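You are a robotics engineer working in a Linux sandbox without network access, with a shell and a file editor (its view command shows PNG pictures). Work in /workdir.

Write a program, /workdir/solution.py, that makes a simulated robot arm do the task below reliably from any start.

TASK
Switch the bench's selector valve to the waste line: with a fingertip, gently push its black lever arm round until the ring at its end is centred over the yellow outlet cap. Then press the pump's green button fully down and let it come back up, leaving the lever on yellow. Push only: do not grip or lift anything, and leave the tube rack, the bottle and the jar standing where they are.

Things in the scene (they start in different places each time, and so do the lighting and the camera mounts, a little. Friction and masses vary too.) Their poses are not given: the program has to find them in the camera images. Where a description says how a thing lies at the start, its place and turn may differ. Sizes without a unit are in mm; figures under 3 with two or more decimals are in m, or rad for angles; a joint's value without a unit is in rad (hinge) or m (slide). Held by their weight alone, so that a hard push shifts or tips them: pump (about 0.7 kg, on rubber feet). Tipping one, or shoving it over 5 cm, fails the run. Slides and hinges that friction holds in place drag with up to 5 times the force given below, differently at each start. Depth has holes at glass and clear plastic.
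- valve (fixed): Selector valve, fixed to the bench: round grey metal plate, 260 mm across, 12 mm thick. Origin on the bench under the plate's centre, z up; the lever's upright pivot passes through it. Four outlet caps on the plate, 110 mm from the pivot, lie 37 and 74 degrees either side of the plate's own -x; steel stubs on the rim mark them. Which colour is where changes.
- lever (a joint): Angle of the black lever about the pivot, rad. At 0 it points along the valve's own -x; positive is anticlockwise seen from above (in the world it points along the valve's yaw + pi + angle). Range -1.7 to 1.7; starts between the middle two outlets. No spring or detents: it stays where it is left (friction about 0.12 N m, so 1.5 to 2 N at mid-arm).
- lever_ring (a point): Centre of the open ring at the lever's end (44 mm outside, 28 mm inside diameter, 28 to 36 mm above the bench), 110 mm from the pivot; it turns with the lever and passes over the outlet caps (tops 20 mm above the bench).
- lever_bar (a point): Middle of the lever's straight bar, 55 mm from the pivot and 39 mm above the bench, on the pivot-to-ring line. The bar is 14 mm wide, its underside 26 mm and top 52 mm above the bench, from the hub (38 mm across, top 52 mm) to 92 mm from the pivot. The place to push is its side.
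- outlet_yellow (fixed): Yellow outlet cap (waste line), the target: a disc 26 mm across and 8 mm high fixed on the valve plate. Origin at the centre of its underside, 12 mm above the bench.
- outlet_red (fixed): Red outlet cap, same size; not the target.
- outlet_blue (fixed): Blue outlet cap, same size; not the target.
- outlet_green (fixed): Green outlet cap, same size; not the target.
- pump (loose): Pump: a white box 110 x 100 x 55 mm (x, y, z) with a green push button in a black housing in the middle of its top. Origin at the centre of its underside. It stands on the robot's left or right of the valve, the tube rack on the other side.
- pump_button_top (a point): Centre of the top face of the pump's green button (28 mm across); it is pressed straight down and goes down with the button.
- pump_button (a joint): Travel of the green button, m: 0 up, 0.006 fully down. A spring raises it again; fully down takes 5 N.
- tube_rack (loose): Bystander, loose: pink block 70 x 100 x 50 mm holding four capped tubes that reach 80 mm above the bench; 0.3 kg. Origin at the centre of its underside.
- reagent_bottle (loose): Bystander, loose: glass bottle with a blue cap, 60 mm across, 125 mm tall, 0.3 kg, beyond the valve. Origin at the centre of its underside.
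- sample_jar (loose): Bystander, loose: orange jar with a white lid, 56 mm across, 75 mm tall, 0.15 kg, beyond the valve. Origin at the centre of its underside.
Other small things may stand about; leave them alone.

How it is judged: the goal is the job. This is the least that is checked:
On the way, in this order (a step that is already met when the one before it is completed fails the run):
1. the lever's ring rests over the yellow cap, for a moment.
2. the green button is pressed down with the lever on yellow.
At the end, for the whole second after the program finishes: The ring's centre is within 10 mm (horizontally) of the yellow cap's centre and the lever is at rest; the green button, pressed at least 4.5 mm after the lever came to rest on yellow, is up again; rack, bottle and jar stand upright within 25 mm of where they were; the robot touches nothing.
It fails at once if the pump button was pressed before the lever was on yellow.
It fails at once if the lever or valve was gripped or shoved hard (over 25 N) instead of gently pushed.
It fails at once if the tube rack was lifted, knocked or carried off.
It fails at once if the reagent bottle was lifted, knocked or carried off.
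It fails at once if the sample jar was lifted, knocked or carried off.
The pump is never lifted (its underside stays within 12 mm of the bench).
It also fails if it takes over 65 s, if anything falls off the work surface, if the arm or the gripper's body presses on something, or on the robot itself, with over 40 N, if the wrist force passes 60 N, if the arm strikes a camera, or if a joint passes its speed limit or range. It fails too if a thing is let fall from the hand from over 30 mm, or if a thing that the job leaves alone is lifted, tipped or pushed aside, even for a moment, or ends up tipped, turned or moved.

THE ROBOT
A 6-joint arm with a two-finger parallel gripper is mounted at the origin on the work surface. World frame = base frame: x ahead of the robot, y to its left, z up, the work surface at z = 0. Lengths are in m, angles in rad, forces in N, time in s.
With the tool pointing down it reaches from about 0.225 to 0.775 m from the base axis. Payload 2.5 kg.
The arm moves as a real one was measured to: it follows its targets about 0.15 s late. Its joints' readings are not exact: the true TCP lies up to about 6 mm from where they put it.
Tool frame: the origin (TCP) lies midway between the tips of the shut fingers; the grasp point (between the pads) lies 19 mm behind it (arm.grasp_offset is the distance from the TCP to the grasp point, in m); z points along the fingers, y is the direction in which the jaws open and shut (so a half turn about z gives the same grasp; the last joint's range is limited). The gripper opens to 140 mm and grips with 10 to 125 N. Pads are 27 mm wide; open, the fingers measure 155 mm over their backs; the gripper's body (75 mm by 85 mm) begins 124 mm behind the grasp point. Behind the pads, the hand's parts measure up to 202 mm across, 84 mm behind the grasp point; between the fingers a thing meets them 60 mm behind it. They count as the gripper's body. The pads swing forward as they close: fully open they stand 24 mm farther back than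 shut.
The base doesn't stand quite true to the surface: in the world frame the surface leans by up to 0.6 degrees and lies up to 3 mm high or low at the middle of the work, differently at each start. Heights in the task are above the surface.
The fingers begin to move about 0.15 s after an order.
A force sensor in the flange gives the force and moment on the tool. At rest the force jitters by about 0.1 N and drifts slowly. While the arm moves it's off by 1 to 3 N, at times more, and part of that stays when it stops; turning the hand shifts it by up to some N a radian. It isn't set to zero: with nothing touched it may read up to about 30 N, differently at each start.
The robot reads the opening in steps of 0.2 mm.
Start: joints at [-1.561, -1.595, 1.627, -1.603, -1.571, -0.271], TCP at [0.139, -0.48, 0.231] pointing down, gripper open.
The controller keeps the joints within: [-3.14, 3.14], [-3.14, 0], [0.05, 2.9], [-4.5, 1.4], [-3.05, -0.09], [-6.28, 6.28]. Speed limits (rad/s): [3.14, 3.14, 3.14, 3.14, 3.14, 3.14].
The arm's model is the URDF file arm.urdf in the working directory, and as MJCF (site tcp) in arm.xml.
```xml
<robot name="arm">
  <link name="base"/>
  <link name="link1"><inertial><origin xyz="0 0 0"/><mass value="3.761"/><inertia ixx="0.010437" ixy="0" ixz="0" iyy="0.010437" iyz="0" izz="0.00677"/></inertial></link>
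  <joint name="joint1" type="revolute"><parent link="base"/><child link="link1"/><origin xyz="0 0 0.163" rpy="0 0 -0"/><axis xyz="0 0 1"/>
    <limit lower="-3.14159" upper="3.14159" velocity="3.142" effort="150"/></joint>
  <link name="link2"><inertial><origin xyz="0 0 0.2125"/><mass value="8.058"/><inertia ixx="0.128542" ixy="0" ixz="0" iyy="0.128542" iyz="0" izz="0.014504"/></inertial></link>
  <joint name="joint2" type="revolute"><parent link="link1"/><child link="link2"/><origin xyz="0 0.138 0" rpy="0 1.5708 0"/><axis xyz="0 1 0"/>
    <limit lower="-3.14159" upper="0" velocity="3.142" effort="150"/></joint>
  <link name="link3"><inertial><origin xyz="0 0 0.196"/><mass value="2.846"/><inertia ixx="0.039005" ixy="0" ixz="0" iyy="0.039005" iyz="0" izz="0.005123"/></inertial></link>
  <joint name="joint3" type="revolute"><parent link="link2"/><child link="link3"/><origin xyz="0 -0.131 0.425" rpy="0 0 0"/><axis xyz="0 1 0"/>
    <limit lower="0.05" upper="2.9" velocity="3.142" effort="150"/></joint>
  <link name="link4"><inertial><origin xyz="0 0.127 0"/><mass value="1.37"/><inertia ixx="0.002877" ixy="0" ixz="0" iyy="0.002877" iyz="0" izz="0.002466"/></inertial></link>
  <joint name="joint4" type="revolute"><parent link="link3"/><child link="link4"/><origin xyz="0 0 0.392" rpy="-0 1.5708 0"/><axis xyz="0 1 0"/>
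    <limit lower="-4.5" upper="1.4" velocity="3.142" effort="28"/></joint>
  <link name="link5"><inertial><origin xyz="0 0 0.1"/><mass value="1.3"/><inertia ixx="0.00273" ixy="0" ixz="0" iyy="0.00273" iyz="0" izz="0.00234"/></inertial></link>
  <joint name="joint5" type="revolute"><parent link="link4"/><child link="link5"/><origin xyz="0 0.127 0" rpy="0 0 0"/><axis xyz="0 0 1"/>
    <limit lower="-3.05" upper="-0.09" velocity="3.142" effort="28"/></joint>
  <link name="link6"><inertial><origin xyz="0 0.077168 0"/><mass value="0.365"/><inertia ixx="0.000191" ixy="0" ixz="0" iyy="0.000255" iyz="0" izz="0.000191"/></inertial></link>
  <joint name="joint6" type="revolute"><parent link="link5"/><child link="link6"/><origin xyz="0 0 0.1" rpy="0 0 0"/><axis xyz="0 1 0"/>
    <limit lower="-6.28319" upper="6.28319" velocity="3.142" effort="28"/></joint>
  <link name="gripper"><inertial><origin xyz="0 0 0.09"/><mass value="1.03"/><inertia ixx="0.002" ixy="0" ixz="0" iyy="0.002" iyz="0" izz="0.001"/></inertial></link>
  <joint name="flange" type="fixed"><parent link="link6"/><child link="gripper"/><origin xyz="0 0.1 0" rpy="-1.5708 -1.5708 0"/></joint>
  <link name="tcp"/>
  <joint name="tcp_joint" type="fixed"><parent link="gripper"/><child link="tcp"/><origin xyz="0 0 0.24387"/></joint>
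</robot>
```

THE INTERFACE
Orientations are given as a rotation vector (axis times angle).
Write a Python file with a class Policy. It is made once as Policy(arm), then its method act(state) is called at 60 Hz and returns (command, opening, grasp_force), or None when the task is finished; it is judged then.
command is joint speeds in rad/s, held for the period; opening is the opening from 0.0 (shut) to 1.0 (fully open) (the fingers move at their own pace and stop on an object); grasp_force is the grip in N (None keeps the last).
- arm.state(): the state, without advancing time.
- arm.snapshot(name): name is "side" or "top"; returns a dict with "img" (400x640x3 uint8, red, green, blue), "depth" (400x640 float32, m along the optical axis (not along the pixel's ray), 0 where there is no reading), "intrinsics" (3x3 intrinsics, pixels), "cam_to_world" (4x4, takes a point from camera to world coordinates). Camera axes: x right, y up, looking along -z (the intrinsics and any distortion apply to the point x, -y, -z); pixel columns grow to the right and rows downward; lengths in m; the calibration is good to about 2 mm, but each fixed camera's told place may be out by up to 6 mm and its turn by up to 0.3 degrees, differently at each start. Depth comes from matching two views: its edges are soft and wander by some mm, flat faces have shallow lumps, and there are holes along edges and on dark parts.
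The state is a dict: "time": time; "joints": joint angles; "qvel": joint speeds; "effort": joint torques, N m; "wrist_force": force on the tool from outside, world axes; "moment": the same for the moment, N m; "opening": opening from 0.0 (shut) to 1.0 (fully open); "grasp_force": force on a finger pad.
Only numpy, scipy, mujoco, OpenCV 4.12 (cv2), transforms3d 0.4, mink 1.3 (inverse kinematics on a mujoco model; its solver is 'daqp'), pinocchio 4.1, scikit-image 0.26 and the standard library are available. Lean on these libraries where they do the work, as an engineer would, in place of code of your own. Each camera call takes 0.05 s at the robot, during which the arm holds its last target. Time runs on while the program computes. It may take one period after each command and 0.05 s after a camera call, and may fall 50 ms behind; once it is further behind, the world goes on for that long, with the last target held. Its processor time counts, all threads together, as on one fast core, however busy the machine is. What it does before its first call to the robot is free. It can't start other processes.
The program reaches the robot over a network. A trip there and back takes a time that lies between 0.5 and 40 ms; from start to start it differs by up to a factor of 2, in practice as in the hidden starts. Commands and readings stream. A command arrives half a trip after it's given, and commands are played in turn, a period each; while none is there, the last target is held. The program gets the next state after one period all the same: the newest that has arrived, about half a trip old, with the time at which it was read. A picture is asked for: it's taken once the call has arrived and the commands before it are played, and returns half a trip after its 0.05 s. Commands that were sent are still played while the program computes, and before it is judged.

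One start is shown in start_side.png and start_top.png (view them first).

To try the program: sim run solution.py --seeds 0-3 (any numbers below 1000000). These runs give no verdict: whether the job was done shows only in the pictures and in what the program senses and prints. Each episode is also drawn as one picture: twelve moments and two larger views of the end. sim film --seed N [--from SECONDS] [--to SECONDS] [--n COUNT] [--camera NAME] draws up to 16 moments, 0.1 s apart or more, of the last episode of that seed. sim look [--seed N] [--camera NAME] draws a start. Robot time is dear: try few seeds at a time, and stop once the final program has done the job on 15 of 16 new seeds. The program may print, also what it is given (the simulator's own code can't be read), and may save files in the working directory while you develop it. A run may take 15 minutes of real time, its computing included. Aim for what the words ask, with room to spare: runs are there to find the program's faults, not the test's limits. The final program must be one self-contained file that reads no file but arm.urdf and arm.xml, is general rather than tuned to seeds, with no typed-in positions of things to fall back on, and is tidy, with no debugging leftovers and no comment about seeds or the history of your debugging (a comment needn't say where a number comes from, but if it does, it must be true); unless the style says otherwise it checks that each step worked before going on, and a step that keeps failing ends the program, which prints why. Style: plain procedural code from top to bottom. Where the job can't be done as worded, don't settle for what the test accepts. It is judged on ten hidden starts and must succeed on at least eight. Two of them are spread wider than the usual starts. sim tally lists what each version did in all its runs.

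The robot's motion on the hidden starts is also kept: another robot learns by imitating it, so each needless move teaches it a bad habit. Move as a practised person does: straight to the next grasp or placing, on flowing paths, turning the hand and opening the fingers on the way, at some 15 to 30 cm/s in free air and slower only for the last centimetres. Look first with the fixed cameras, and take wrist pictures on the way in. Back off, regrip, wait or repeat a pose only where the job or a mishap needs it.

View /workdir/start_side.png

View /workdir/start_top.png

```bash
cd /workdir; ls -la; cat arm.xml; sim --help; nproc
```

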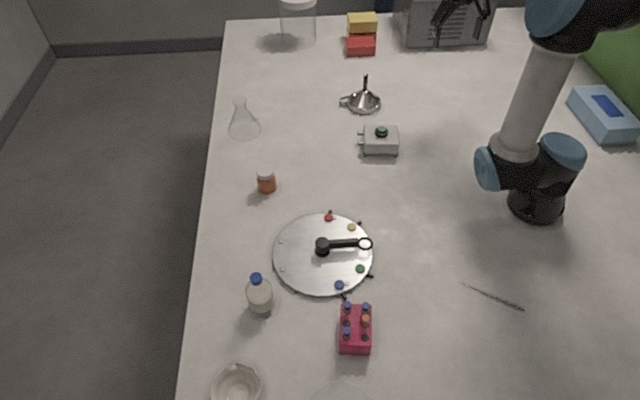

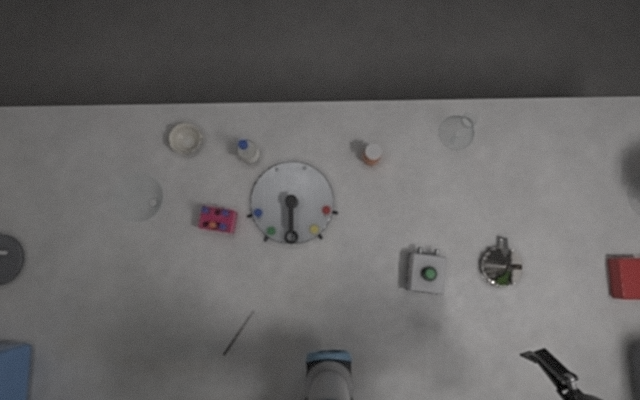

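```text
total 660
drwxr-xr-x  3 agent agent   4096 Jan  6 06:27 .
drwxr-xr-x 23 root  root    4096 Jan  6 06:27 ..
-rw-r--r--  1 agent agent   2854 Jan  1  1970 arm.urdf
-rw-r--r--  1 agent agent   1910 Jan  1  1970 arm.xml
drwxr-xr-x  2 agent agent   4096 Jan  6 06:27 pics
-rw-r--r--  1 agent agent 335749 Jan  1  1970 start_side.png
-rw-r--r--  1 agent agent 319075 Jan  1  1970 start_top.png
<mujoco model="arm">
  <compiler angle="radian" eulerseq="XYZ"/>
  <worldbody>
    <body name="link1" pos="0 0 0.163" euler="0 0 -0">
      <joint name="joint1" axis="0 0 1" range="-3.14159 3.14159" armature="2.92"/>
      <inertial pos="0 0 0" mass="3.761" fullinertia="0.010437 0.010437 0.00677 0 0 0"/>
      <body name="link2" pos="0 0.138 0" euler="0 1.5708 0">
        <joint name="joint2" axis="0 1 0" range="-3.14159 0" armature="2.93"/>
        <inertial pos="0 0 0.2125" mass="8.058" fullinertia="0.128542 0.128542 0.014504 0 0 0"/>
        <body name="link3" pos="0 -0.131 0.425" euler="0 0 0">
          <joint name="joint3" axis="0 1 0" range="0.05 2.9" armature="2.59"/>
          <inertial pos="0 0 0.196" mass="2.846" fullinertia="0.039005 0.039005 0.005123 0 0 0"/>
          <body name="link4" pos="0 0 0.392" euler="-0 1.5708 0">
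            <joint name="joint4" axis="0 1 0" range="-4.5 1.4" armature="0.304"/>
            <inertial pos="0 0.127 0" mass="1.37" fullinertia="0.002877 0.002877 0.002466 0 0 0"/>
            <body name="link5" pos="0 0.127 0" euler="0 0 0">
              <joint name="joint5" axis="0 0 1" range="-3.05 -0.09" armature="0.299"/>
              <inertial pos="0 0 0.1" mass="1.3" fullinertia="0.00273 0.00273 0.00234 0 0 0"/>
              <body name="link6" pos="0 0 0.1" euler="0 0 0">
                <joint name="joint6" axis="0 1 0" range="-6.28319 6.28319" armature="0.292"/>
                <inertial pos="0 0.077168 0" mass="0.365" fullinertia="0.000191 0.000255 0.000191 0 0 0"/>
                <body name="gripper" pos="0 0.1 0" euler="-1.5708 -1.5708 0">
                  <inertial pos="0 0 0.090" mass="1.03" diaginertia="0.002 0.002 0.001"/>
                  <site name="tcp" pos="0 0 0.24387"/>
                </body>
              </body>
            </body>
          </body>
        </body>
      </body>
    </body>
  </worldbody>
</mujoco>usage: sim [-h] {run,look,film,tally} ...

positional arguments:
  {run,look,film,tally}

options:
  -h, --help            show this help message and exit
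4
```

```bash
cd /workdir; sim run --help; sim look --help; sim film --help; sim tally; ls pics; python -c "import matplotlib; print('mpl')"
```

```text
usage: sim run [-h] [--seeds SEEDS] [--film] program

positional arguments:
  program

options:
  -h, --help     show this help message and exit
  --seeds SEEDS
  --film
usage: sim look [-h] [--seed SEED] [--camera CAMERA]

options:
  -h, --help       show this help message and exit
  --seed SEED
  --camera CAMERA
usage: sim film [-h] [--seed SEED] [--from START] [--to STOP] [--n N]
                [--camera CAMERA]

options:
  -h, --help       show this help message and exit
  --seed SEED
  --from START
  --to STOP
  --n N
  --camera CAMERA
no runs yet
Traceback (most recent call last):
  File "<string>", line 1, in <module>
    import matplotlib; print('mpl')
    ^^^^^^^^^^^^^^^^^
ModuleNotFoundError: No module named 'matplotlib'
```

```bash
cd /workdir; mkdir -p data; cat > grab.py <<'E'
import numpy as np, glob, pickle, time
class Policy:
    def __init__(s, arm):
        s.arm=arm
    def act(s, st):
        d={'state':st}
        for n in ['top','side']:
            d[n]=[s.arm.snapshot(n) for _ in range(3)]
        k=len(glob.glob('data/s*.pkl'))
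        name='data/s%d.pkl'%(time.time()*1000)
        pickle.dump(d,open(name,'wb'))
        print(name, st, [a for a in dir(s.arm) if a[0]!='_'], d['top'][0].keys())
        return None
E
sim run grab.py --seeds 0-7; ls data pics
```

```text
seed 0: ran (1.61 s)
  peaks (forces smoothed over 0.04 s; joint_speed as a share of its limit): {'wrist_N': 0.03, 'joint_speed': 0.0}
  printed:
    data/s1799216876093.pkl {'time': 0.0, 'joints': array([-1.561296, -1.5945  ,  1.6272  , -1.6035  , -1.5708  , -0.271308]), 'qvel': array([ 1.74263361e-03, -1.08171677e-03, -3.64670746e-03, -7.34895691e-04,
           -3.00692758e-03, -6.57883225e-05]), 'effort': array([-8.08654744e-02, -2.25110354e+01, -2.37020527e+01, -2.63218650e+00,
            6.81887384e-03,  1.85276355e-03]), 'wrist_force': array([  4.07319885,   7.17356022, -11.97392185]), 'moment': array([ 0.24002638, -0.02217498,  0.0688915 ]), 'grasp_force': 0.0, 'opening': 0.9994642857142856} ['Unreachable', 'grasp_offset', 'snapshot', 'state'] dict_keys(['img', 'depth', 'intrinsics', 'cam_to_world'])
seed 1: ran (1.61 s)
  peaks (forces smoothed over 0.04 s; joint_speed as a share of its limit): {'wrist_N': 0.03, 'joint_speed': 0.0}
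  printed:
    data/s1799216876203.pkl {'time': 0.0, 'joints': array([-1.561296, -1.5945  ,  1.6272  , -1.6035  , -1.5708  , -0.271296]), 'qvel': array([-0.00076703,  0.0006378 , -0.00220273, -0.00087269,  0.0037968 ,
            0.00260347]), 'effort': array([ 2.05811231e-01, -2.27739355e+01, -2.36841116e+01, -2.62006688e+00,
            2.75541834e-02,  4.13561364e-03]), 'wrist_force': array([ 0.88726644, -7.30586157, -3.10024043]), 'moment': array([ 0.01769983, -0.00198121,  0.01798417]), 'grasp_force': 0.0, 'opening': 0.9994642857142856} ['Unreachable', 'grasp_offset', 'snapshot', 'state'] dict_keys(['img', 'depth', 'intrinsics', 'cam_to_world'])
seed 2: ran (1.61 s)
  peaks (forces smoothed over 0.04 s; joint_speed as a share of its limit): {'wrist_N': 0.03, 'joint_speed': 0.0}
  printed:
    data/s1799216876081.pkl {'time': 0.0, 'joints': array([-1.561296, -1.5945  ,  1.6272  , -1.6035  , -1.5708  , -0.271296]), 'qvel': array([-0.00102457, -0.00144509,  0.00239641,  0.00106369,  0.00220005,
           -0.00243724]), 'effort': array([-1.47045970e-01, -2.24619299e+01, -2.37062257e+01, -2.63511429e+00,
            3.63912310e-03, -3.18817021e-03]), 'wrist_force': array([ -0.31039963,  -2.39995097, -10.40000322]), 'moment': array([ 0.04841219, -0.15885784,  0.03592195]), 'grasp_force': 0.0, 'opening': 0.9994642857142856} ['Unreachable', 'grasp_offset', 'snapshot', 'state'] dict_keys(['img', 'depth', 'intrinsics', 'cam_to_world'])
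seed 3: ran (1.61 s)
  peaks (forces smoothed over 0.04 s; joint_speed as a share of its limit): {'wrist_N': 0.02, 'joint_speed': 0.0}
  printed:
    data/s1799216876088.pkl {'time': 0.0, 'joints': array([-1.561296, -1.5945  ,  1.6272  , -1.6035  , -1.5708  , -0.271296]), 'qvel': array([-0.00225771,  0.00168047, -0.00028961,  0.00219866, -0.00101853,
           -0.00176037]), 'effort': array([-2.67178703e-01, -2.26466600e+01, -2.36955402e+01, -2.62181189e+00,
           -9.76500234e-03, -6.72538099e-04]), 'wrist_force': array([3.52797149, 0.30155125, 0.94617205]), 'moment': array([-0.00768856, -0.04536396,  0.03172636]), 'grasp_force': 0.0, 'opening': 0.9994642857142856} ['Unreachable', 'grasp_offset', 'snapshot', 'state'] dict_keys(['img', 'depth', 'intrinsics', 'cam_to_world'])
seed 4: ran (1.61 s)
  peaks (forces smoothed over 0.04 s; joint_speed as a share of its limit): {'wrist_N': 0.03, 'joint_speed': 0.0}
  printed:
    data/s1799216887389.pkl {'time': 0.0, 'joints': array([-1.561296, -1.5945  ,  1.6272  , -1.6035  , -1.5708  , -0.271296]), 'qvel': array([-0.00042444,  0.00086908, -0.00118718, -0.00138599, -0.00221553,
            0.00083853]), 'effort': array([ 1.69983535e-01, -2.28348603e+01, -2.36846490e+01, -2.61659172e+00,
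            1.45215100e-02, -2.49958445e-03]), 'wrist_force': array([-9.13839605, -1.05153763, -2.59913115]), 'moment': array([-0.0507561 ,  0.25306447,  0.08405439]), 'grasp_force': 0.0, 'opening': 0.9994642857142856} ['Unreachable', 'grasp_offset', 'snapshot', 'state'] dict_keys(['img', 'depth', 'intrinsics', 'cam_to_world'])
seed 5: ran (1.61 s)
  peaks (forces smoothed over 0.04 s; joint_speed as a share of its limit): {'wrist_N': 0.03, 'joint_speed': 0.0}
  printed:
    data/s1799216887352.pkl {'time': 0.0, 'joints': array([-1.561296, -1.5945  ,  1.6272  , -1.6035  , -1.5708  , -0.271308]), 'qvel': array([ 8.40800865e-04,  3.58905484e-03, -1.48751695e-03, -3.55365583e-03,
            1.22219002e-03,  1.98846793e-05]), 'effort': array([-1.31356516e-01, -2.24011849e+01, -2.37160543e+01, -2.63446048e+00,
            2.06599635e-03,  2.07601099e-03]), 'wrist_force': array([ 1.36901777, -8.33838218, -1.72894957]), 'moment': array([-0.56990728, -0.04083694, -0.26009618]), 'grasp_force': 0.0, 'opening': 0.9994642857142856} ['Unreachable', 'grasp_offset', 'snapshot', 'state'] dict_keys(['img', 'depth', 'intrinsics', 'cam_to_world'])
seed 6: ran (1.61 s)
  peaks (forces smoothed over 0.04 s; joint_speed as a share of its limit): {'wrist_N': 0.03, 'joint_speed': 0.0}
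  printed:
    data/s1799216887266.pkl {'time': 0.0, 'joints': array([-1.561296, -1.5945  ,  1.6272  , -1.6035  , -1.5708  , -0.271296]), 'qvel': array([-0.00249508,  0.00291995, -0.00037086, -0.00134369, -0.00102902,
            0.00095553]), 'effort': array([ 1.38104182e-01, -2.26844042e+01, -2.36929173e+01, -2.61916480e+00,
            2.50212514e-02,  1.95118938e-03]), 'wrist_force': array([-3.47408329,  9.75413994,  1.03165031]), 'moment': array([ 0.30235319,  0.1323924 , -0.27027281]), 'grasp_force': 0.0, 'opening': 0.9994642857142856} ['Unreachable', 'grasp_offset', 'snapshot', 'state'] dict_keys(['img', 'depth', 'intrinsics', 'cam_to_world'])
seed 7: ran (1.61 s)
  peaks (forces smoothed over 0.04 s; joint_speed as a share of its limit): {'wrist_N': 0.03, 'joint_speed': 0.0}
  printed:
    data/s1799216887378.pkl {'time': 0.0, 'joints': array([-1.561296, -1.5945  ,  1.6272  , -1.6035  , -1.5708  , -0.271308]), 'qvel': array([-1.38896602e-03,  5.35210811e-04, -8.89970396e-05,  2.40812903e-04,
            2.84820006e-03, -2.34999697e-03]), 'effort': array([-2.33667442e-01, -2.24113737e+01, -2.37127110e+01, -2.62692236e+00,
           -5.44517063e-03, -6.19301088e-03]), 'wrist_force': array([ 2.09097441, -6.81149677,  0.67632126]), 'moment': array([-0.15685502, -0.05727955, -0.06578201]), 'grasp_force': 0.0, 'opening': 0.9994642857142856} ['Unreachable', 'grasp_offset', 'snapshot', 'state'] dict_keys(['img', 'depth', 'intrinsics', 'cam_to_world'])
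8 run
data:
s1799216876081.pkl
s1799216876088.pkl
s1799216876093.pkl
s1799216876203.pkl
s1799216887266.pkl
s1799216887352.pkl
s1799216887378.pkl
s1799216887389.pkl

pics:
```

```bash
cd /workdir; cd data; i=0; for n in 876093 876203 876081 876088 887389 887352 887266 887378; do mv s1799216$n.pkl d$i.pkl; i=$((i+1)); done; cd ..
cat > v.py <<'E'
import pickle,numpy as np,cv2
np.set_printoptions(precision=4,suppress=True)
D=[pickle.load(open(f'data/d{i}.pkl','rb')) for i in range(8)]
for c in ['top','side']:
    for d in D[:3]:
        print(d[c][0]['intrinsics'],d[c][0]['cam_to_world'])
        print('temporal',np.std(d[c][0]['img']*1.-d[c][1]['img']),np.median(abs(d[c][0]['depth']-d[c][1]['depth'])))
    im=np.vstack([np.hstack([D[2*r+k][c][0]['img'] for k in range(2)]) for r in range(4)])
    cv2.imwrite(f'all_{c}.png',im[...,::-1])
E
python v.py
```

View /workdir/all_top.png

View /workdir/all_side.png

```text
[[386.2379   0.     318.9282]
 [  0.     386.2379 208.2684]
 [  0.       0.       1.    ]] [[-0.0073  0.9859 -0.1674  0.4146]
 [-1.     -0.0078 -0.0025 -0.0137]
 [-0.0038  0.1674  0.9859  1.2027]
 [ 0.      0.      0.      1.    ]]
temporal 3.4221484720401034 0.0028022528
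[[386.2379   0.     318.9282]
 [  0.     386.2379 208.2684]
 [  0.       0.       1.    ]] [[-0.0199  0.9856 -0.1679  0.407 ]
 [-0.9998 -0.0202 -0.0002  0.0043]
 [-0.0036  0.1678  0.9858  1.2226]
 [ 0.      0.      0.      1.    ]]
temporal 3.427792455573687 0.002868414
[[386.2379   0.     318.9282]
 [  0.     386.2379 208.2684]
 [  0.       0.       1.    ]] [[ 0.0144  0.9848 -0.1732  0.4062]
 [-0.9997  0.0177  0.0178  0.0121]
 [ 0.0206  0.1729  0.9847  1.2256]
 [ 0.      0.      0.      1.    ]]
temporal 3.4143344285394583 0.0028790832
[[428.8179   0.     326.6657]
 [  0.     428.8179 198.3512]
 [  0.       0.       1.    ]] [[-0.999  -0.0212  0.0396  0.6516]
 [ 0.0422 -0.7466  0.6639  0.7482]
 [ 0.0155  0.6649  0.7468  0.927 ]
 [ 0.      0.      0.      1.    ]]
temporal 2.9954613346824983 0.003073752
[[428.8179   0.     326.6657]
 [  0.     428.8179 198.3512]
 [  0.       0.       1.    ]] [[-0.9969 -0.0628  0.0481  0.6588]
 [ 0.0789 -0.7438  0.6637  0.7682]
 [-0.0059  0.6654  0.7465  0.9336]
 [ 0.      0.      0.      1.    ]]
temporal 2.8797212011000766 0.002972126
[[428.8179   0.     326.6657]
 [  0.     428.8179 198.3512]
 [  0.       0.       1.    ]] [[-0.9996 -0.0222  0.0197  0.6456]
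 [ 0.0297 -0.7525  0.6579  0.7649]
 [ 0.0002  0.6582  0.7529  0.9612]
 [ 0.      0.      0.      1.    ]]
temporal 2.8808483402848926 0.003255725
```

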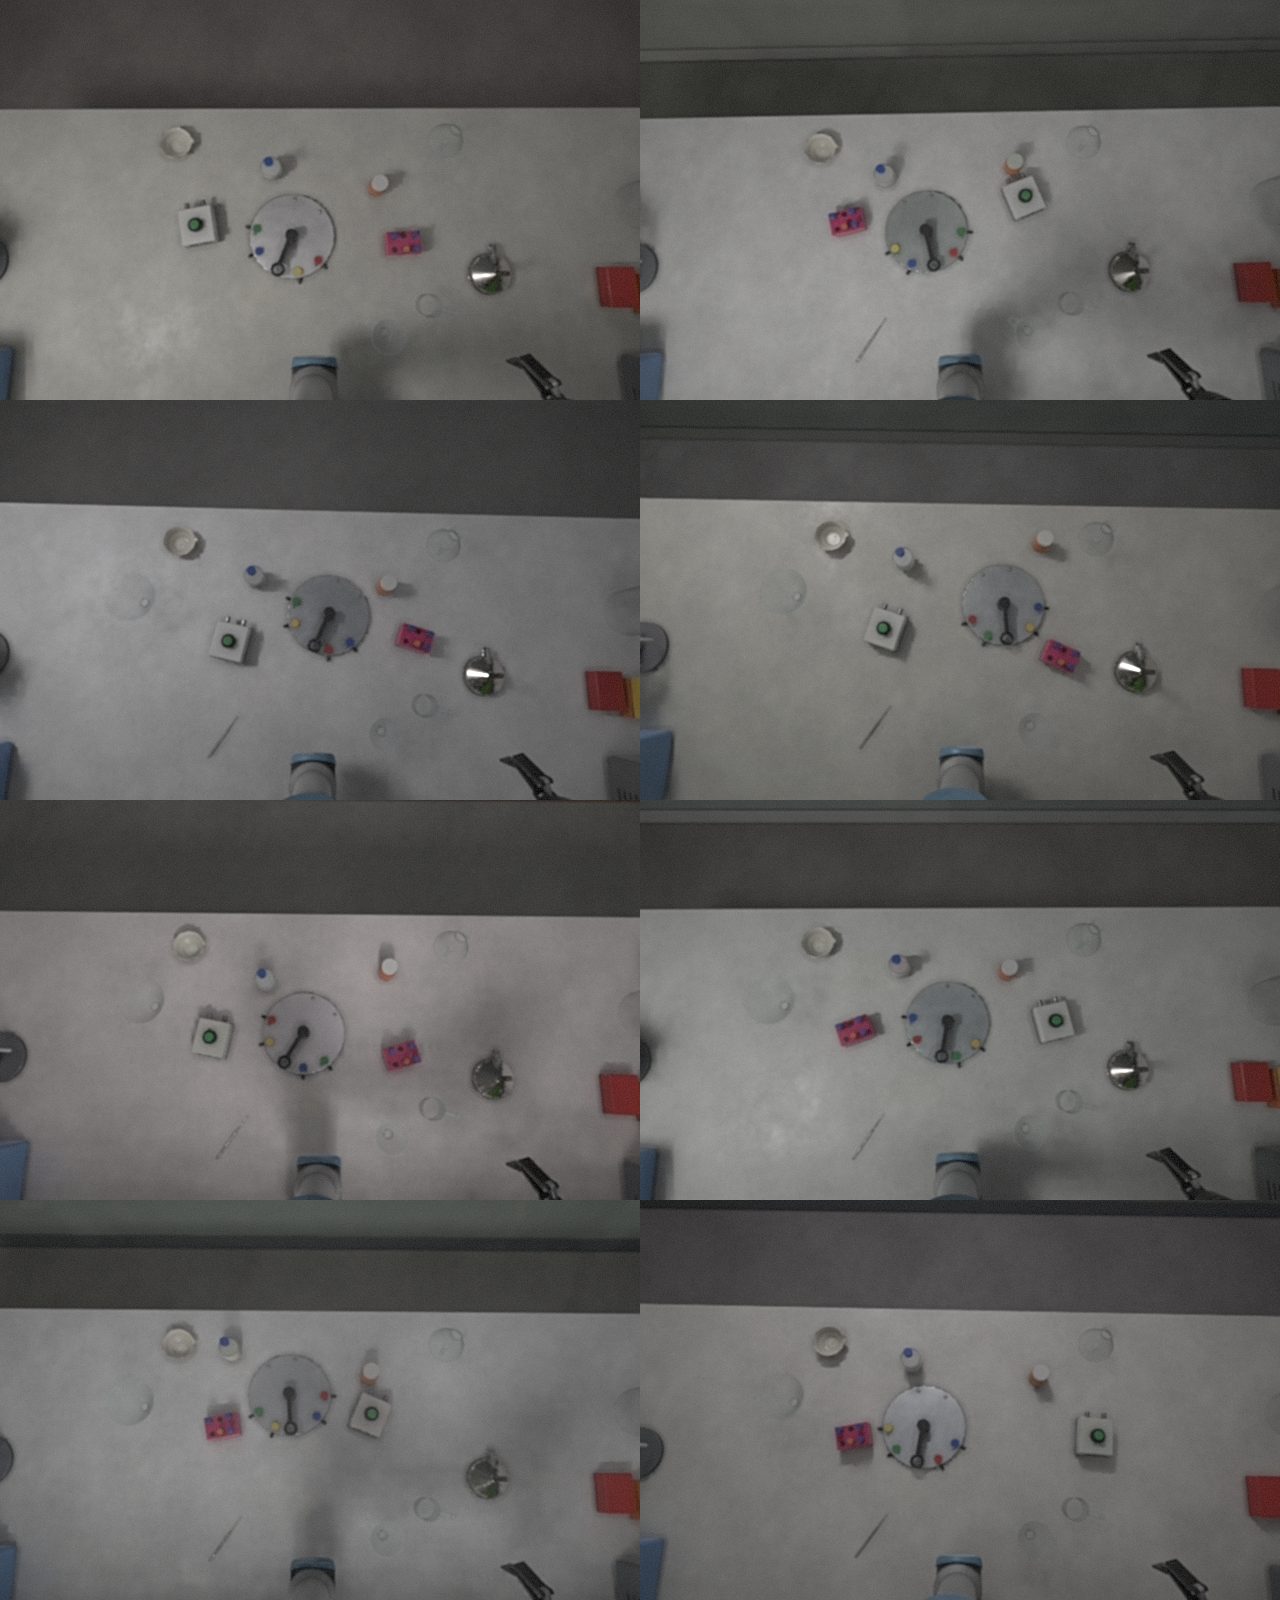

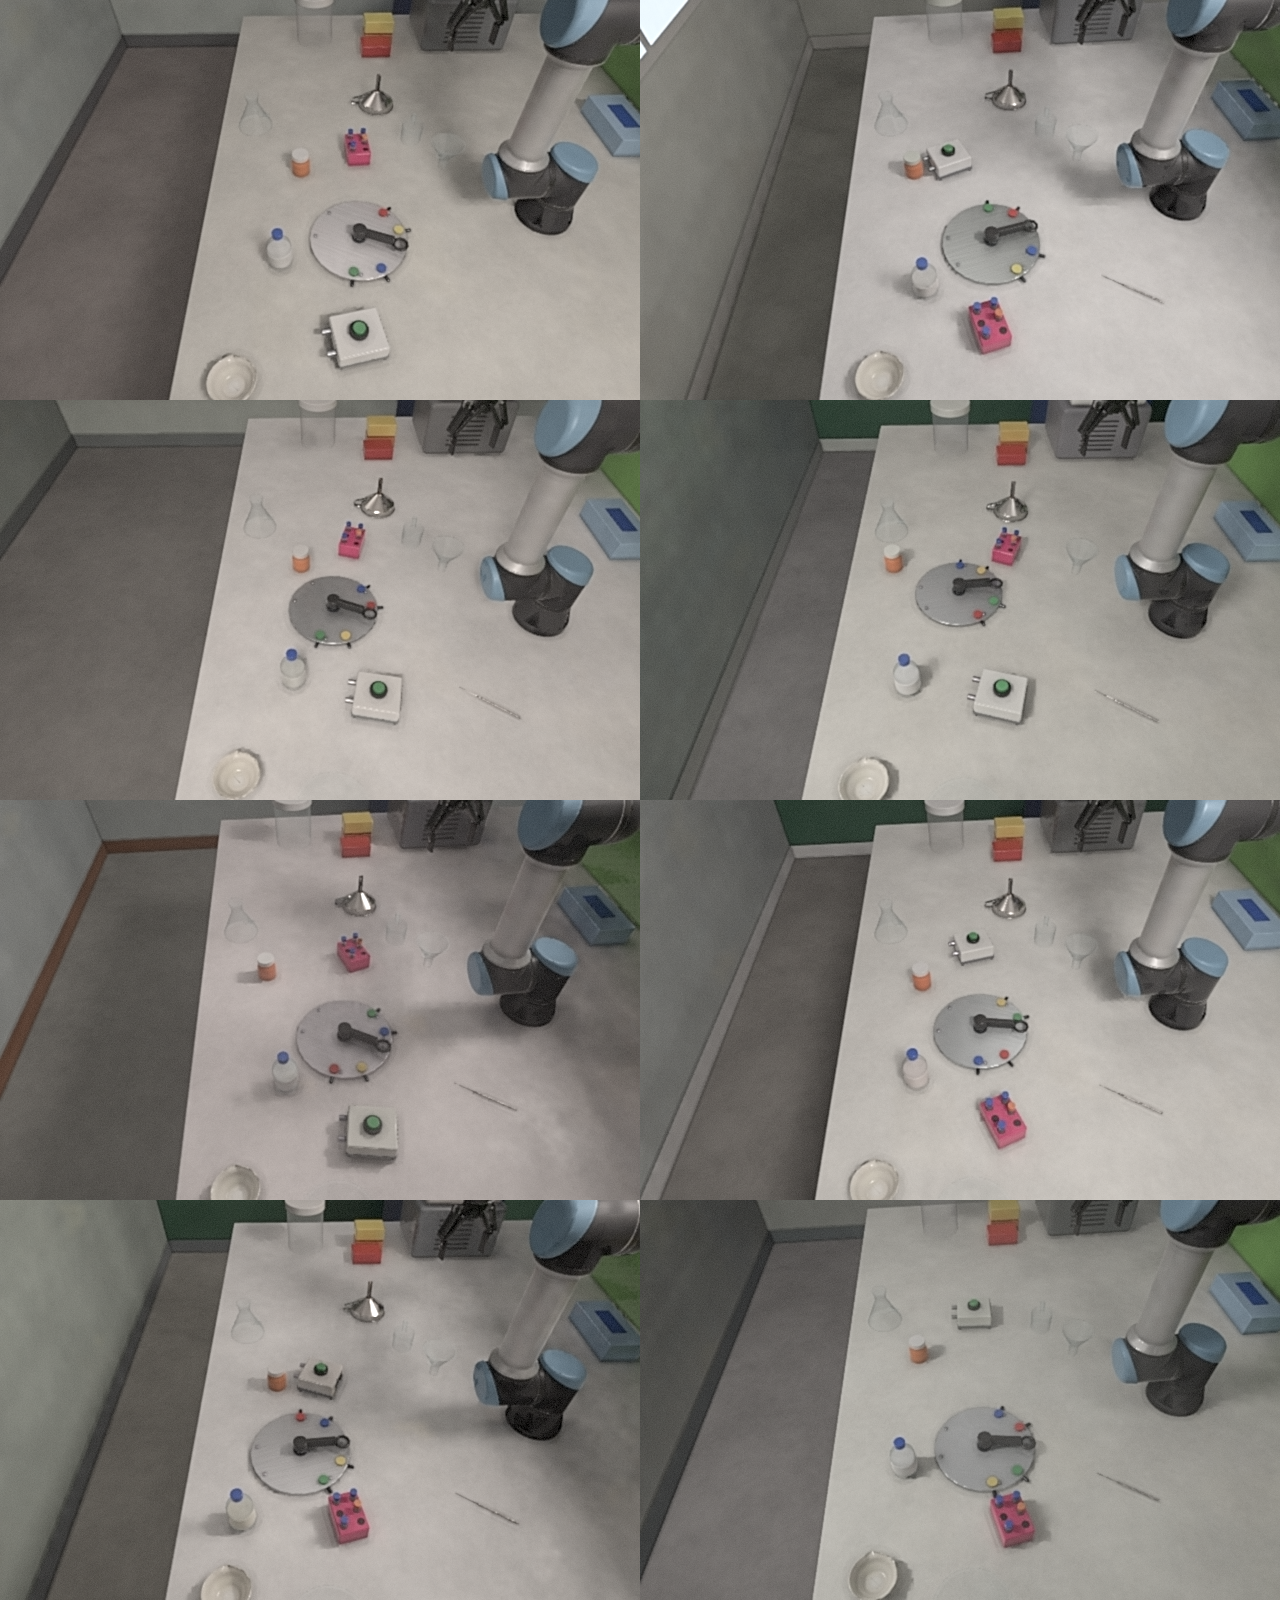

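```bash
cd /workdir; cat > v2.py <<'E'
import pickle,numpy as np,cv2
np.set_printoptions(precision=4,suppress=True)
D=[pickle.load(open(f'data/d{i}.pkl','rb')) for i in range(8)]
def cloud(s):
    K=s['intrinsics'];T=s['cam_to_world'];v,u=np.mgrid[:400,:640];d=s['depth']
    return np.stack([(u-K[0,2])/K[0,0]*d,-(v-K[1,2])/K[1,1]*d,-d],-1)@T[:3,:3].T+T[:3,3]
rows=[]
for i,d in enumerate(D):
  for c in ['top','side']:
    P=cloud(d[c][0]);m=(d[c][0]['depth']>0)&(P[...,0]>.25)&(P[...,0]<.8)&(abs(P[...,1])<.45)&(abs(P[...,2])<.03)
    p=P[m];A=np.c_[p[:,0]-.5,p[:,1],np.ones(len(p))];k=np.ones(len(p),bool)
    for t in (.012,.006,.005,.005):
        w=np.linalg.lstsq(A[k],p[k,2],rcond=None)[0];k=abs(A@w-p[:,2])<t
    print(i,c,w,np.std((A@w-p[:,2])[k]),k.mean())
    if i==0:
        H=P[...,2]-(w[0]*(P[...,0]-.5)+w[1]*P[...,1]+w[2])
        h=cv2.applyColorMap(np.clip((H+.01)/.1*255,0,255).astype('u1'),cv2.COLORMAP_TURBO);h[d[c][0]['depth']==0]=0
        sl=(slice(170,300),slice(165,345)) if c=='top' else (slice(190,380),slice(260,440))
        rows.append(cv2.resize(np.hstack([d[c][0]['img'][sl][...,::-1],h[sl]]),None,fx=4,fy=4,interpolation=cv2.INTER_CUBIC))
cv2.imwrite('z.png',np.vstack(rows))
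E
python v2.py
```

View /workdir/z.png

```text
0 top [-0.0004  0.0069  0.0049] 0.0022204869054247324 0.8358794076914883
0 side [-0.0047  0.0075 -0.0024] 0.001976287797643936 0.842384711754529
1 top [-0.0094  0.0046 -0.0023] 0.0022556701606084154 0.8258227623525237
1 side [-0.0101 -0.0017 -0.0004] 0.0020006633186406544 0.8352298217708716
2 top [0.0047 0.0074 0.0019] 0.0022529296202700574 0.8320978912663466
2 side [ 0.0065  0.0091 -0.0046] 0.002028907231914821 0.8574348815645284
3 top [ 0.0101 -0.0006 -0.0018] 0.0022511586624926684 0.8310096522138808
3 side [ 0.0113 -0.0025 -0.0019] 0.001974596382154316 0.8771393400309733
4 top [-0.0075 -0.0016  0.0003] 0.002267197255177923 0.8258247526300507
4 side [-0.0087  0.0011 -0.0018] 0.0019767936734214242 0.8434642718960637
5 top [-0.0003  0.0092 -0.0069] 0.0022513643295525186 0.822975600166015
5 side [ 0.0001  0.0111 -0.0014] 0.0019835467099359265 0.8535368956743002
6 top [-0.0059 -0.0022  0.0015] 0.002259234771123722 0.8337105291518483
6 side [-0.0038  0.0011  0.0037] 0.001990602484115162 0.844749309119621
7 top [ 0.0084  0.0076 -0.0009] 0.002248074369814273 0.8337526070222968
7 side [0.0048 0.0083 0.0017] 0.0019852812313773814 0.841823429879566
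```

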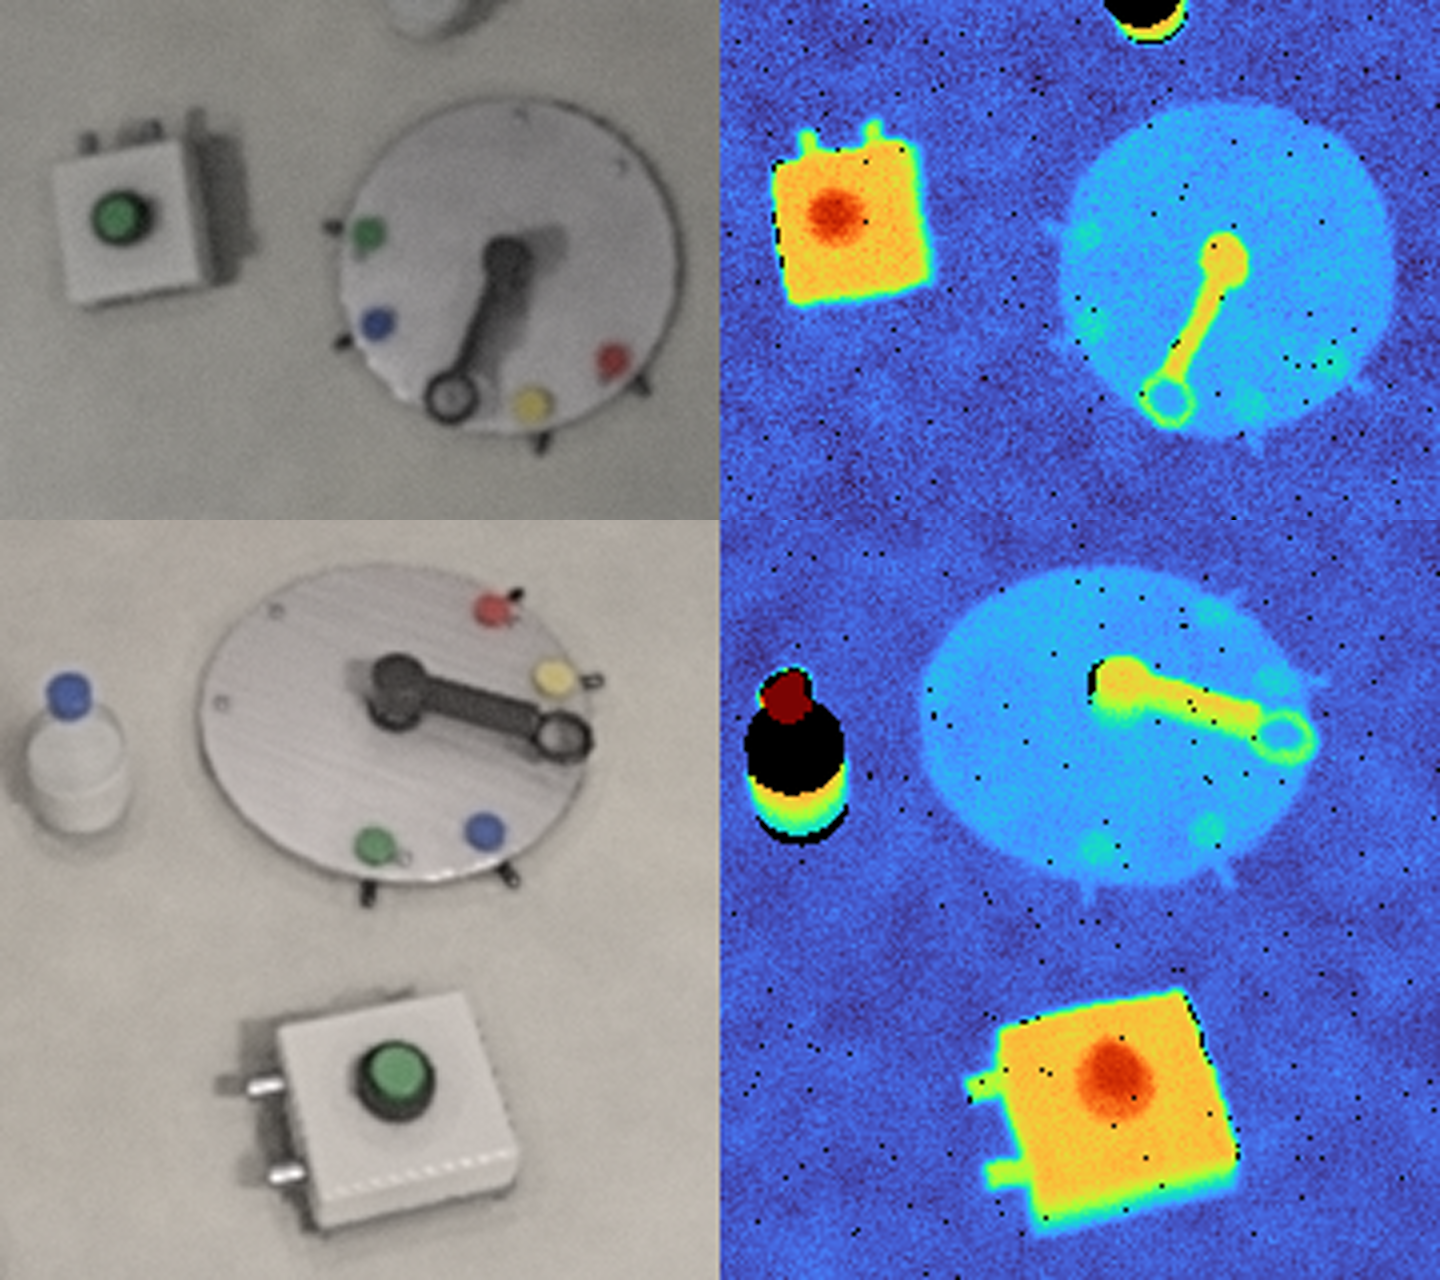

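```bash
cd /workdir; cat > solution.py <<'E'
"""Push the selector valve's lever onto the yellow outlet, then press the pump's button."""
import cv2
import mink
import mujoco
import numpy as np
from scipy.ndimage import map_coordinates
from scipy.optimize import minimize
from scipy.spatial.transform import Rotation

DT = 1 / 60

# The things: sizes in m, heights above the bench.
PLATE_RADIUS = 0.130
OUTLET_RADIUS = 0.110
OUTLET_ANGLES = np.radians([-74, -37, 37, 74])
CAP_HUES = {"red": 0, "yellow": 50, "green": 130, "blue": 225}  # degrees
BAR_HALF_WIDTH = 0.007
BUTTON_TRAVEL = 0.006


class Failed(Exception):
    """A step did not work; the message says why."""


# ---------------------------------------------------------------- geometry

def unit(angle):
    return np.stack([np.cos(angle), np.sin(angle)], axis=-1)


def wrap(angle):
    return (angle + np.pi) % (2 * np.pi) - np.pi


def circles(radii, count=16):
    """Points on concentric circles about the origin."""
    return np.concatenate([r * unit(np.arange(count) * 2 * np.pi / count) for r in radii])


def bench_z(plane, xy):
    return xy @ plane[:2] + plane[2]


# -------------------------------------------------------------- perception

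def look(arm, camera, plane=None):
    """Take a picture and give each pixel its world position and its height above the bench."""
    shot = arm.snapshot(camera)
    K, pose, depth = shot["intrinsics"], shot["cam_to_world"], shot["depth"]
    x = ((np.arange(depth.shape[1]) - K[0, 2]) / K[0, 0]).astype(np.float32)
    y = ((K[1, 2] - np.arange(depth.shape[0])) / K[1, 1]).astype(np.float32)
    points = cv2.transform(cv2.merge([x * depth, y[:, None] * depth, -depth]), pose[:3])
    points[depth == 0] = np.nan
    if plane is None:
        plane = fit_bench(points[::4, ::4].reshape(-1, 3))
    height = points[..., 2] - bench_z(plane.astype(np.float32), points[..., :2])
    return {"img": shot["img"], "K": K, "pose": pose, "plane": plane,
            "xy": points[..., :2], "height": height}


def fit_bench(points):
    """The plane z = a x + b y + c of the bench within reach in front of the robot."""
    x, y, z = points.T
    points = points[(x > 0.2) & (np.hypot(x, y) < 0.8) & (abs(z) < 0.03)].astype(float)
    rows = np.c_[points[:, :2], np.ones(len(points))]
    plane = np.array([0, 0, np.median(points[:, 2])])
    for band in (0.010, 0.006, 0.005, 0.005):
        near = abs(rows @ plane - points[:, 2]) < band
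        plane = np.linalg.lstsq(rows[near], points[near, 2], rcond=None)[0]
    return plane


def sample(view, image, xy, height):
    """The values of an image where the points at xy, this high above the bench, appear."""
    z = bench_z(view["plane"], xy) + height
    local = (np.concatenate([xy, z[..., None]], axis=-1) - view["pose"][:3, 3]) @ view["pose"][:3, :3]
    K = view["K"]
    column = K[0, 2] - K[0, 0] * local[..., 0] / local[..., 2]
    row = K[1, 2] + K[1, 1] * local[..., 1] / local[..., 2]
    return map_coordinates(image, [row, column], order=1, mode="nearest")


def colour_maps(view):
    """For each cap colour, how strongly each pixel shows it (0 to 1)."""
    smooth = cv2.GaussianBlur(view["img"].astype(np.float32), (0, 0), 0.8)
    hue, saturation, value = cv2.split(cv2.cvtColor(smooth, cv2.COLOR_RGB2HSV))
    strength = np.clip(saturation - 0.12, 0, 1) * np.clip((value - 25) / 25, 0, 1)
    return {name: strength * np.clip((40 - abs(abs(abs(hue - wanted) - 180) - 180)) / 20, 0, 1)
            for name, wanted in CAP_HUES.items()}


def find_plate(view):
    """Rough centre of the valve's plate: the largest disc of things 12 mm high."""
    cell = 0.005
    corner = np.array([0.1, -0.7])
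    grid = corner + cell * np.stack(np.mgrid[:160, :280], axis=-1)
    height = sample(view, np.nan_to_num(view["height"]), grid, 0.012)
    level = (abs(height - 0.013) < 0.006).astype(np.float32)
    size = 2 * round(PLATE_RADIUS / cell) + 1
    disc = cv2.getStructuringElement(cv2.MORPH_ELLIPSE, (size, size)).astype(np.float32)
    cover = cv2.filter2D(level, -1, disc / disc.sum(), borderType=cv2.BORDER_CONSTANT)
    if cover.max() < 0.5:
        raise Failed("the valve's plate is not in sight")
    return grid[np.unravel_index(cover.argmax(), cover.shape)]


def find_valve(view, colours):
    """The pivot, the world direction of the valve's -x and that of the yellow outlet."""
    face = circles([0.004, 0.008, 0.011])

    def caps(pivot, heading):
        return pivot + OUTLET_RADIUS * unit(np.add.outer(heading, OUTLET_ANGLES))[..., None, :] + face

    pivot = find_plate(view)
    headings = np.radians(np.arange(0, 360, 2))
    seen = np.array([sample(view, image, caps(pivot, headings), 0.018).mean(-1)
                     for image in colours.values()])
    best = np.sqrt(seen.max(0)).sum(-1).argmax()
    _, outlets = linear_sum_assignment(seen[:, best], maximize=True)

    def match(pose):
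        spots = caps(pose[:2], pose[2] / OUTLET_RADIUS)
        return np.array([sample(view, image, spots[outlet], 0.018).mean()
                         for image, outlet in zip(colours.values(), outlets)])

    start = np.r_[pivot, headings[best] * OUTLET_RADIUS]
    pose = minimize(lambda pose: -match(pose).sum(), start, method="Nelder-Mead",
                    options={"initial_simplex": start + 0.003 * np.eye(4, 3), "xatol": 1e-4}).x
    print(match(pose).round(2), (pose-start).round(4))
    if (match(pose) > 0.06).sum() < 3:
        raise Failed("the valve's outlet caps are not in sight")
    heading = pose[2] / OUTLET_RADIUS
    return pose[:2], heading, heading + OUTLET_ANGLES[outlets[list(colours).index("yellow")]]


def find_lever(view, pivot, around, spread):
    """World direction of the lever, from its dark ring, searched for within spread of around."""
    angles = around + np.arange(-spread, spread, 0.003)
    turn = np.radians(np.arange(-150, 151, 12))
    spokes = unit(np.add.outer(angles, turn))
    centres = pivot + OUTLET_RADIUS * unit(angles)[:, None]
    light = np.log(view["img"].max(axis=2).astype(np.float32) + 10)
    inside, ring, outside = (sample(view, light, centres + r * spokes, 0.033) for r in (0.008, 0.018, 0.028))
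    contrast = np.clip(np.minimum(inside, outside) - ring, 0, None).mean(1)
    print('ring', contrast.max().round(2))
    return angles[contrast.argmax()]


def find_button(view, colours, pivot):
    """Place and height of the pump's button: a green disc above a wide top 55 mm high."""
    green = (colours["green"] > 0.1) & (view["height"] > 0.055) & (view["height"] < 0.11)
    count, labels, stats, _ = cv2.connectedComponentsWithStats(green.astype(np.uint8))
    height = np.nan_to_num(view["height"])
    face = circles([0.004, 0.008, 0.011])
    found = []
    for label in np.flatnonzero(stats[1:, cv2.CC_STAT_AREA] >= 15) + 1:
        xy = np.median(view["xy"][labels == label], axis=0).astype(float)
        top = np.median(sample(view, height, xy + circles([0.003, 0.006]), np.median(height[labels == label])))
        lid = sample(view, height, xy + circles([0.038, 0.042]), 0.057)
        found.append((np.mean(abs(lid - 0.057) < 0.008), xy, top, np.median(lid)))
    print([(round(f[0],2), f[2], f[3]) for f in found])
    lid_seen, xy, top, _ = max(found, key=lambda f: f[0])
    xy = minimize(lambda xy: -sample(view, colours["green"], xy + face, top).mean(), xy, method="Nelder-Mead",
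                  options={"initial_simplex": xy + 0.003 * np.eye(3, 2), "xatol": 1e-4}).x
    return xy, top
E
sed -i 's/from scipy.optimize import minimize/from scipy.optimize import linear_sum_assignment, minimize/' solution.py
cat > t.py <<'E'
import pickle,time,numpy as np,solution as S
np.set_printoptions(precision=4,suppress=True)
class A:
    def __init__(s,d,k): s.d=d;s.k=k
    def snapshot(s,n): return s.d[n][s.k]
prof={'top':[],'side':[]}
for i in range(8):
    d=pickle.load(open(f'data/d{i}.pkl','rb'))
    for c in ['top','side']:
        t=time.process_time()
        v=S.look(A(d,0),c);col=S.colour_maps(v);p,h,y=S.find_valve(v,col);l=S.find_lever(v,p,h,.7);b,top=S.find_button(v,col,p)
        print('==',i,c,p,np.degrees([h,y-h,l-h]),b,b-p,round(top,4),round(time.process_time()-t,3))
        prof[c].append([np.nanmedian(S.sample(v,v['height'],b+S.circles([r]),.07 if r>.014 else .078)) for r in np.arange(0,.04,.003)])
for c in prof: print(np.mean(prof[c],0))
E
python t.py; python -c "
import mujoco,numpy as np
m=mujoco.MjModel.from_xml_path('arm.xml');d=mujoco.MjData(m);d.qpos[:]=[-1.561, -1.595, 1.627, -1.603, -1.571, -0.271];mujoco.mj_forward(m,d);print(d.site_xmat.reshape(3,3))"
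```

```text
[0.27 0.21 0.11 0.21] [ 0.0025 -0.0017  0.0007]
ring 0.49
[(np.float64(1.0), np.float32(0.07882418), np.float32(0.05548589))]
== 0 top [0.5325 0.0733] [152.3728  37.       5.7869] [0.562  0.3522] [0.0295 0.2789] 0.0788 0.122
[0.31 0.18 0.07 0.21] [ 0.0004 -0.0016  0.0011]
ring 0.46
[(np.float64(0.94), np.float32(0.07781997), np.float32(0.055101335))]
== 0 side [0.5254 0.0734] [152.5845  37.       5.7869] [0.5553 0.3606] [0.03   0.2871] 0.0778 0.108
[0.29 0.21 0.14 0.27] [-0.0001  0.0005 -0.0012]
ring 0.35
[(np.float64(1.0), np.float32(0.07871734), np.float32(0.05508489))]
== 1 top [0.5449 0.1105] [193.354  -74.      -0.4011] [ 0.6416 -0.1981] [ 0.0966 -0.3086] 0.0787 0.124
[0.31 0.17 0.11 0.27] [-0.0015  0.0021  0.0022]
ring 0.27
[(np.float64(0.97), np.float32(0.07498035), np.float32(0.05501736))]
== 1 side [0.5485 0.1021] [193.1711 -74.      -0.0573] [ 0.6461 -0.1984] [ 0.0977 -0.3005] 0.075 0.108
[0.28 0.21 0.13 0.28] [0.0013 0.     0.002 ]
ring 0.28
[(np.float64(1.0), np.float32(0.07559066), np.float32(0.055046126))]
== 2 top [ 0.6013 -0.04  ] [143.0538 -37.      13.5218] [0.5065 0.258 ] [-0.0948  0.298 ] 0.0756 0.12
[0.29 0.21 0.11 0.22] [ 0.0001  0.0013 -0.0011]
ring 0.56
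[(np.float64(0.97), np.float32(0.07537476), np.float32(0.05561521))]
== 2 side [ 0.6051 -0.0337] [143.4022 -37.      14.0375] [0.5116 0.2677] [-0.0935  0.3014] 0.0754 0.11
[0.24 0.22 0.15 0.24] [ 0.002  -0.0031 -0.0003]
ring 0.37
[(np.float64(1.0), np.float32(0.078692004), np.float32(0.055456314))]
== 3 top [ 0.612  -0.1231] [191.821   37.      -6.7609] [0.5192 0.2395] [-0.0929  0.3627] 0.0787 0.165
[0.3  0.18 0.13 0.21] [-0.0036 -0.0026 -0.0005]
ring 0.43
[(np.float64(1.0), np.float32(0.07816879), np.float32(0.055121757))]
== 3 side [ 0.6114 -0.1176] [191.7628  37.      -7.1047] [0.5214 0.2508] [-0.09    0.3684] 0.0782 0.164
[0.28 0.21 0.09 0.2 ] [ 0.0005 -0.0017 -0.0015]
ring 0.34
[(np.float64(1.0), np.float32(0.07698366), np.float32(0.055382222))]
== 4 top [0.5405 0.0583] [143.2253 -37.       5.7869] [0.5183 0.3398] [-0.0222  0.2814] 0.077 0.16
[0.24 0.17 0.04 0.12] [-0.0009 -0.0019 -0.0012]
ring 0.35
[(np.float64(1.0), np.float32(0.0762023), np.float32(0.0555534))]
== 4 side [0.5441 0.0581] [143.3918 -37.       5.615 ] [0.5203 0.3419] [-0.0237  0.2838] 0.0762 0.167
[0.26 0.21 0.17 0.27] [ 0.0002 -0.0006  0.0012]
ring 0.35
[(np.float64(1.0), np.float32(0.07650167), np.float32(0.05614805))]
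== 5 top [0.5652 0.0294] [156.6189  74.      13.5218] [ 0.5582 -0.2982] [-0.007  -0.3276] 0.0765 0.162
[0.27 0.17 0.07 0.24] [0.0016 0.0009 0.0018]
ring 0.6
[(np.float64(0.94), np.float32(0.07231756), np.float32(0.05481816))]
== 5 side [0.5666 0.0309] [156.9234  74.      13.5218] [ 0.5645 -0.2899] [-0.0021 -0.3208] 0.0723 0.161
[0.21 0.18 0.09 0.17] [ 0.0031 -0.0024 -0.0025]
ring 0.29
[(np.float64(1.0), np.float32(0.07646754), np.float32(0.05545485))]
== 6 top [0.6631 0.0826] [194.6899 -37.     -10.8862] [ 0.5983 -0.1676] [-0.0648 -0.2502] 0.0765 0.105
[0.31 0.19 0.09 0.21] [ 0.001  -0.0016  0.0007]
ring 0.54
[(np.float64(1.0), np.float32(0.076635264), np.float32(0.056252748))]
== 6 side [0.666  0.0884] [194.3527 -37.     -10.7143] [ 0.6016 -0.1531] [-0.0644 -0.2415] 0.0766 0.11
[0.27 0.19 0.13 0.26] [-0.0021 -0.0023 -0.0025]
ring 0.39
[(np.float64(1.0), np.float32(0.078934565), np.float32(0.05572249))]
== 7 top [0.5529 0.1227] [168.6728 -74.       4.068 ] [ 0.5308 -0.3962] [-0.0221 -0.5189] 0.0789 0.112
[0.24 0.18 0.1  0.16] [ 0.0013 -0.0024 -0.0026]
ring 0.18
[]
[[ 2.77124399e-01 -9.60834026e-01 -2.05269521e-04]
 [-9.60834038e-01 -2.77124360e-01 -1.99330521e-04]
 [ 1.34638363e-04  2.52469293e-04 -9.99999959e-01]]
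Traceback (most recent call last):
  File "/workdir/t.py", line 11, in <module>
    v=S.look(A(d,0),c);col=S.colour_maps(v);p,h,y=S.find_valve(v,col);l=S.find_lever(v,p,h,.7);b,top=S.find_button(v,col,p)
                                                                                                     ~~~~~~~~~~~~~^^^^^^^^^
  File "/workdir/solution.py", line 162, in find_button
    lid_seen, xy, top, _ = max(found, key=lambda f: f[0])
                           ~~~^^^^^^^^^^^^^^^^^^^^^^^^^^^
ValueError: max() iterable argument is empty
```

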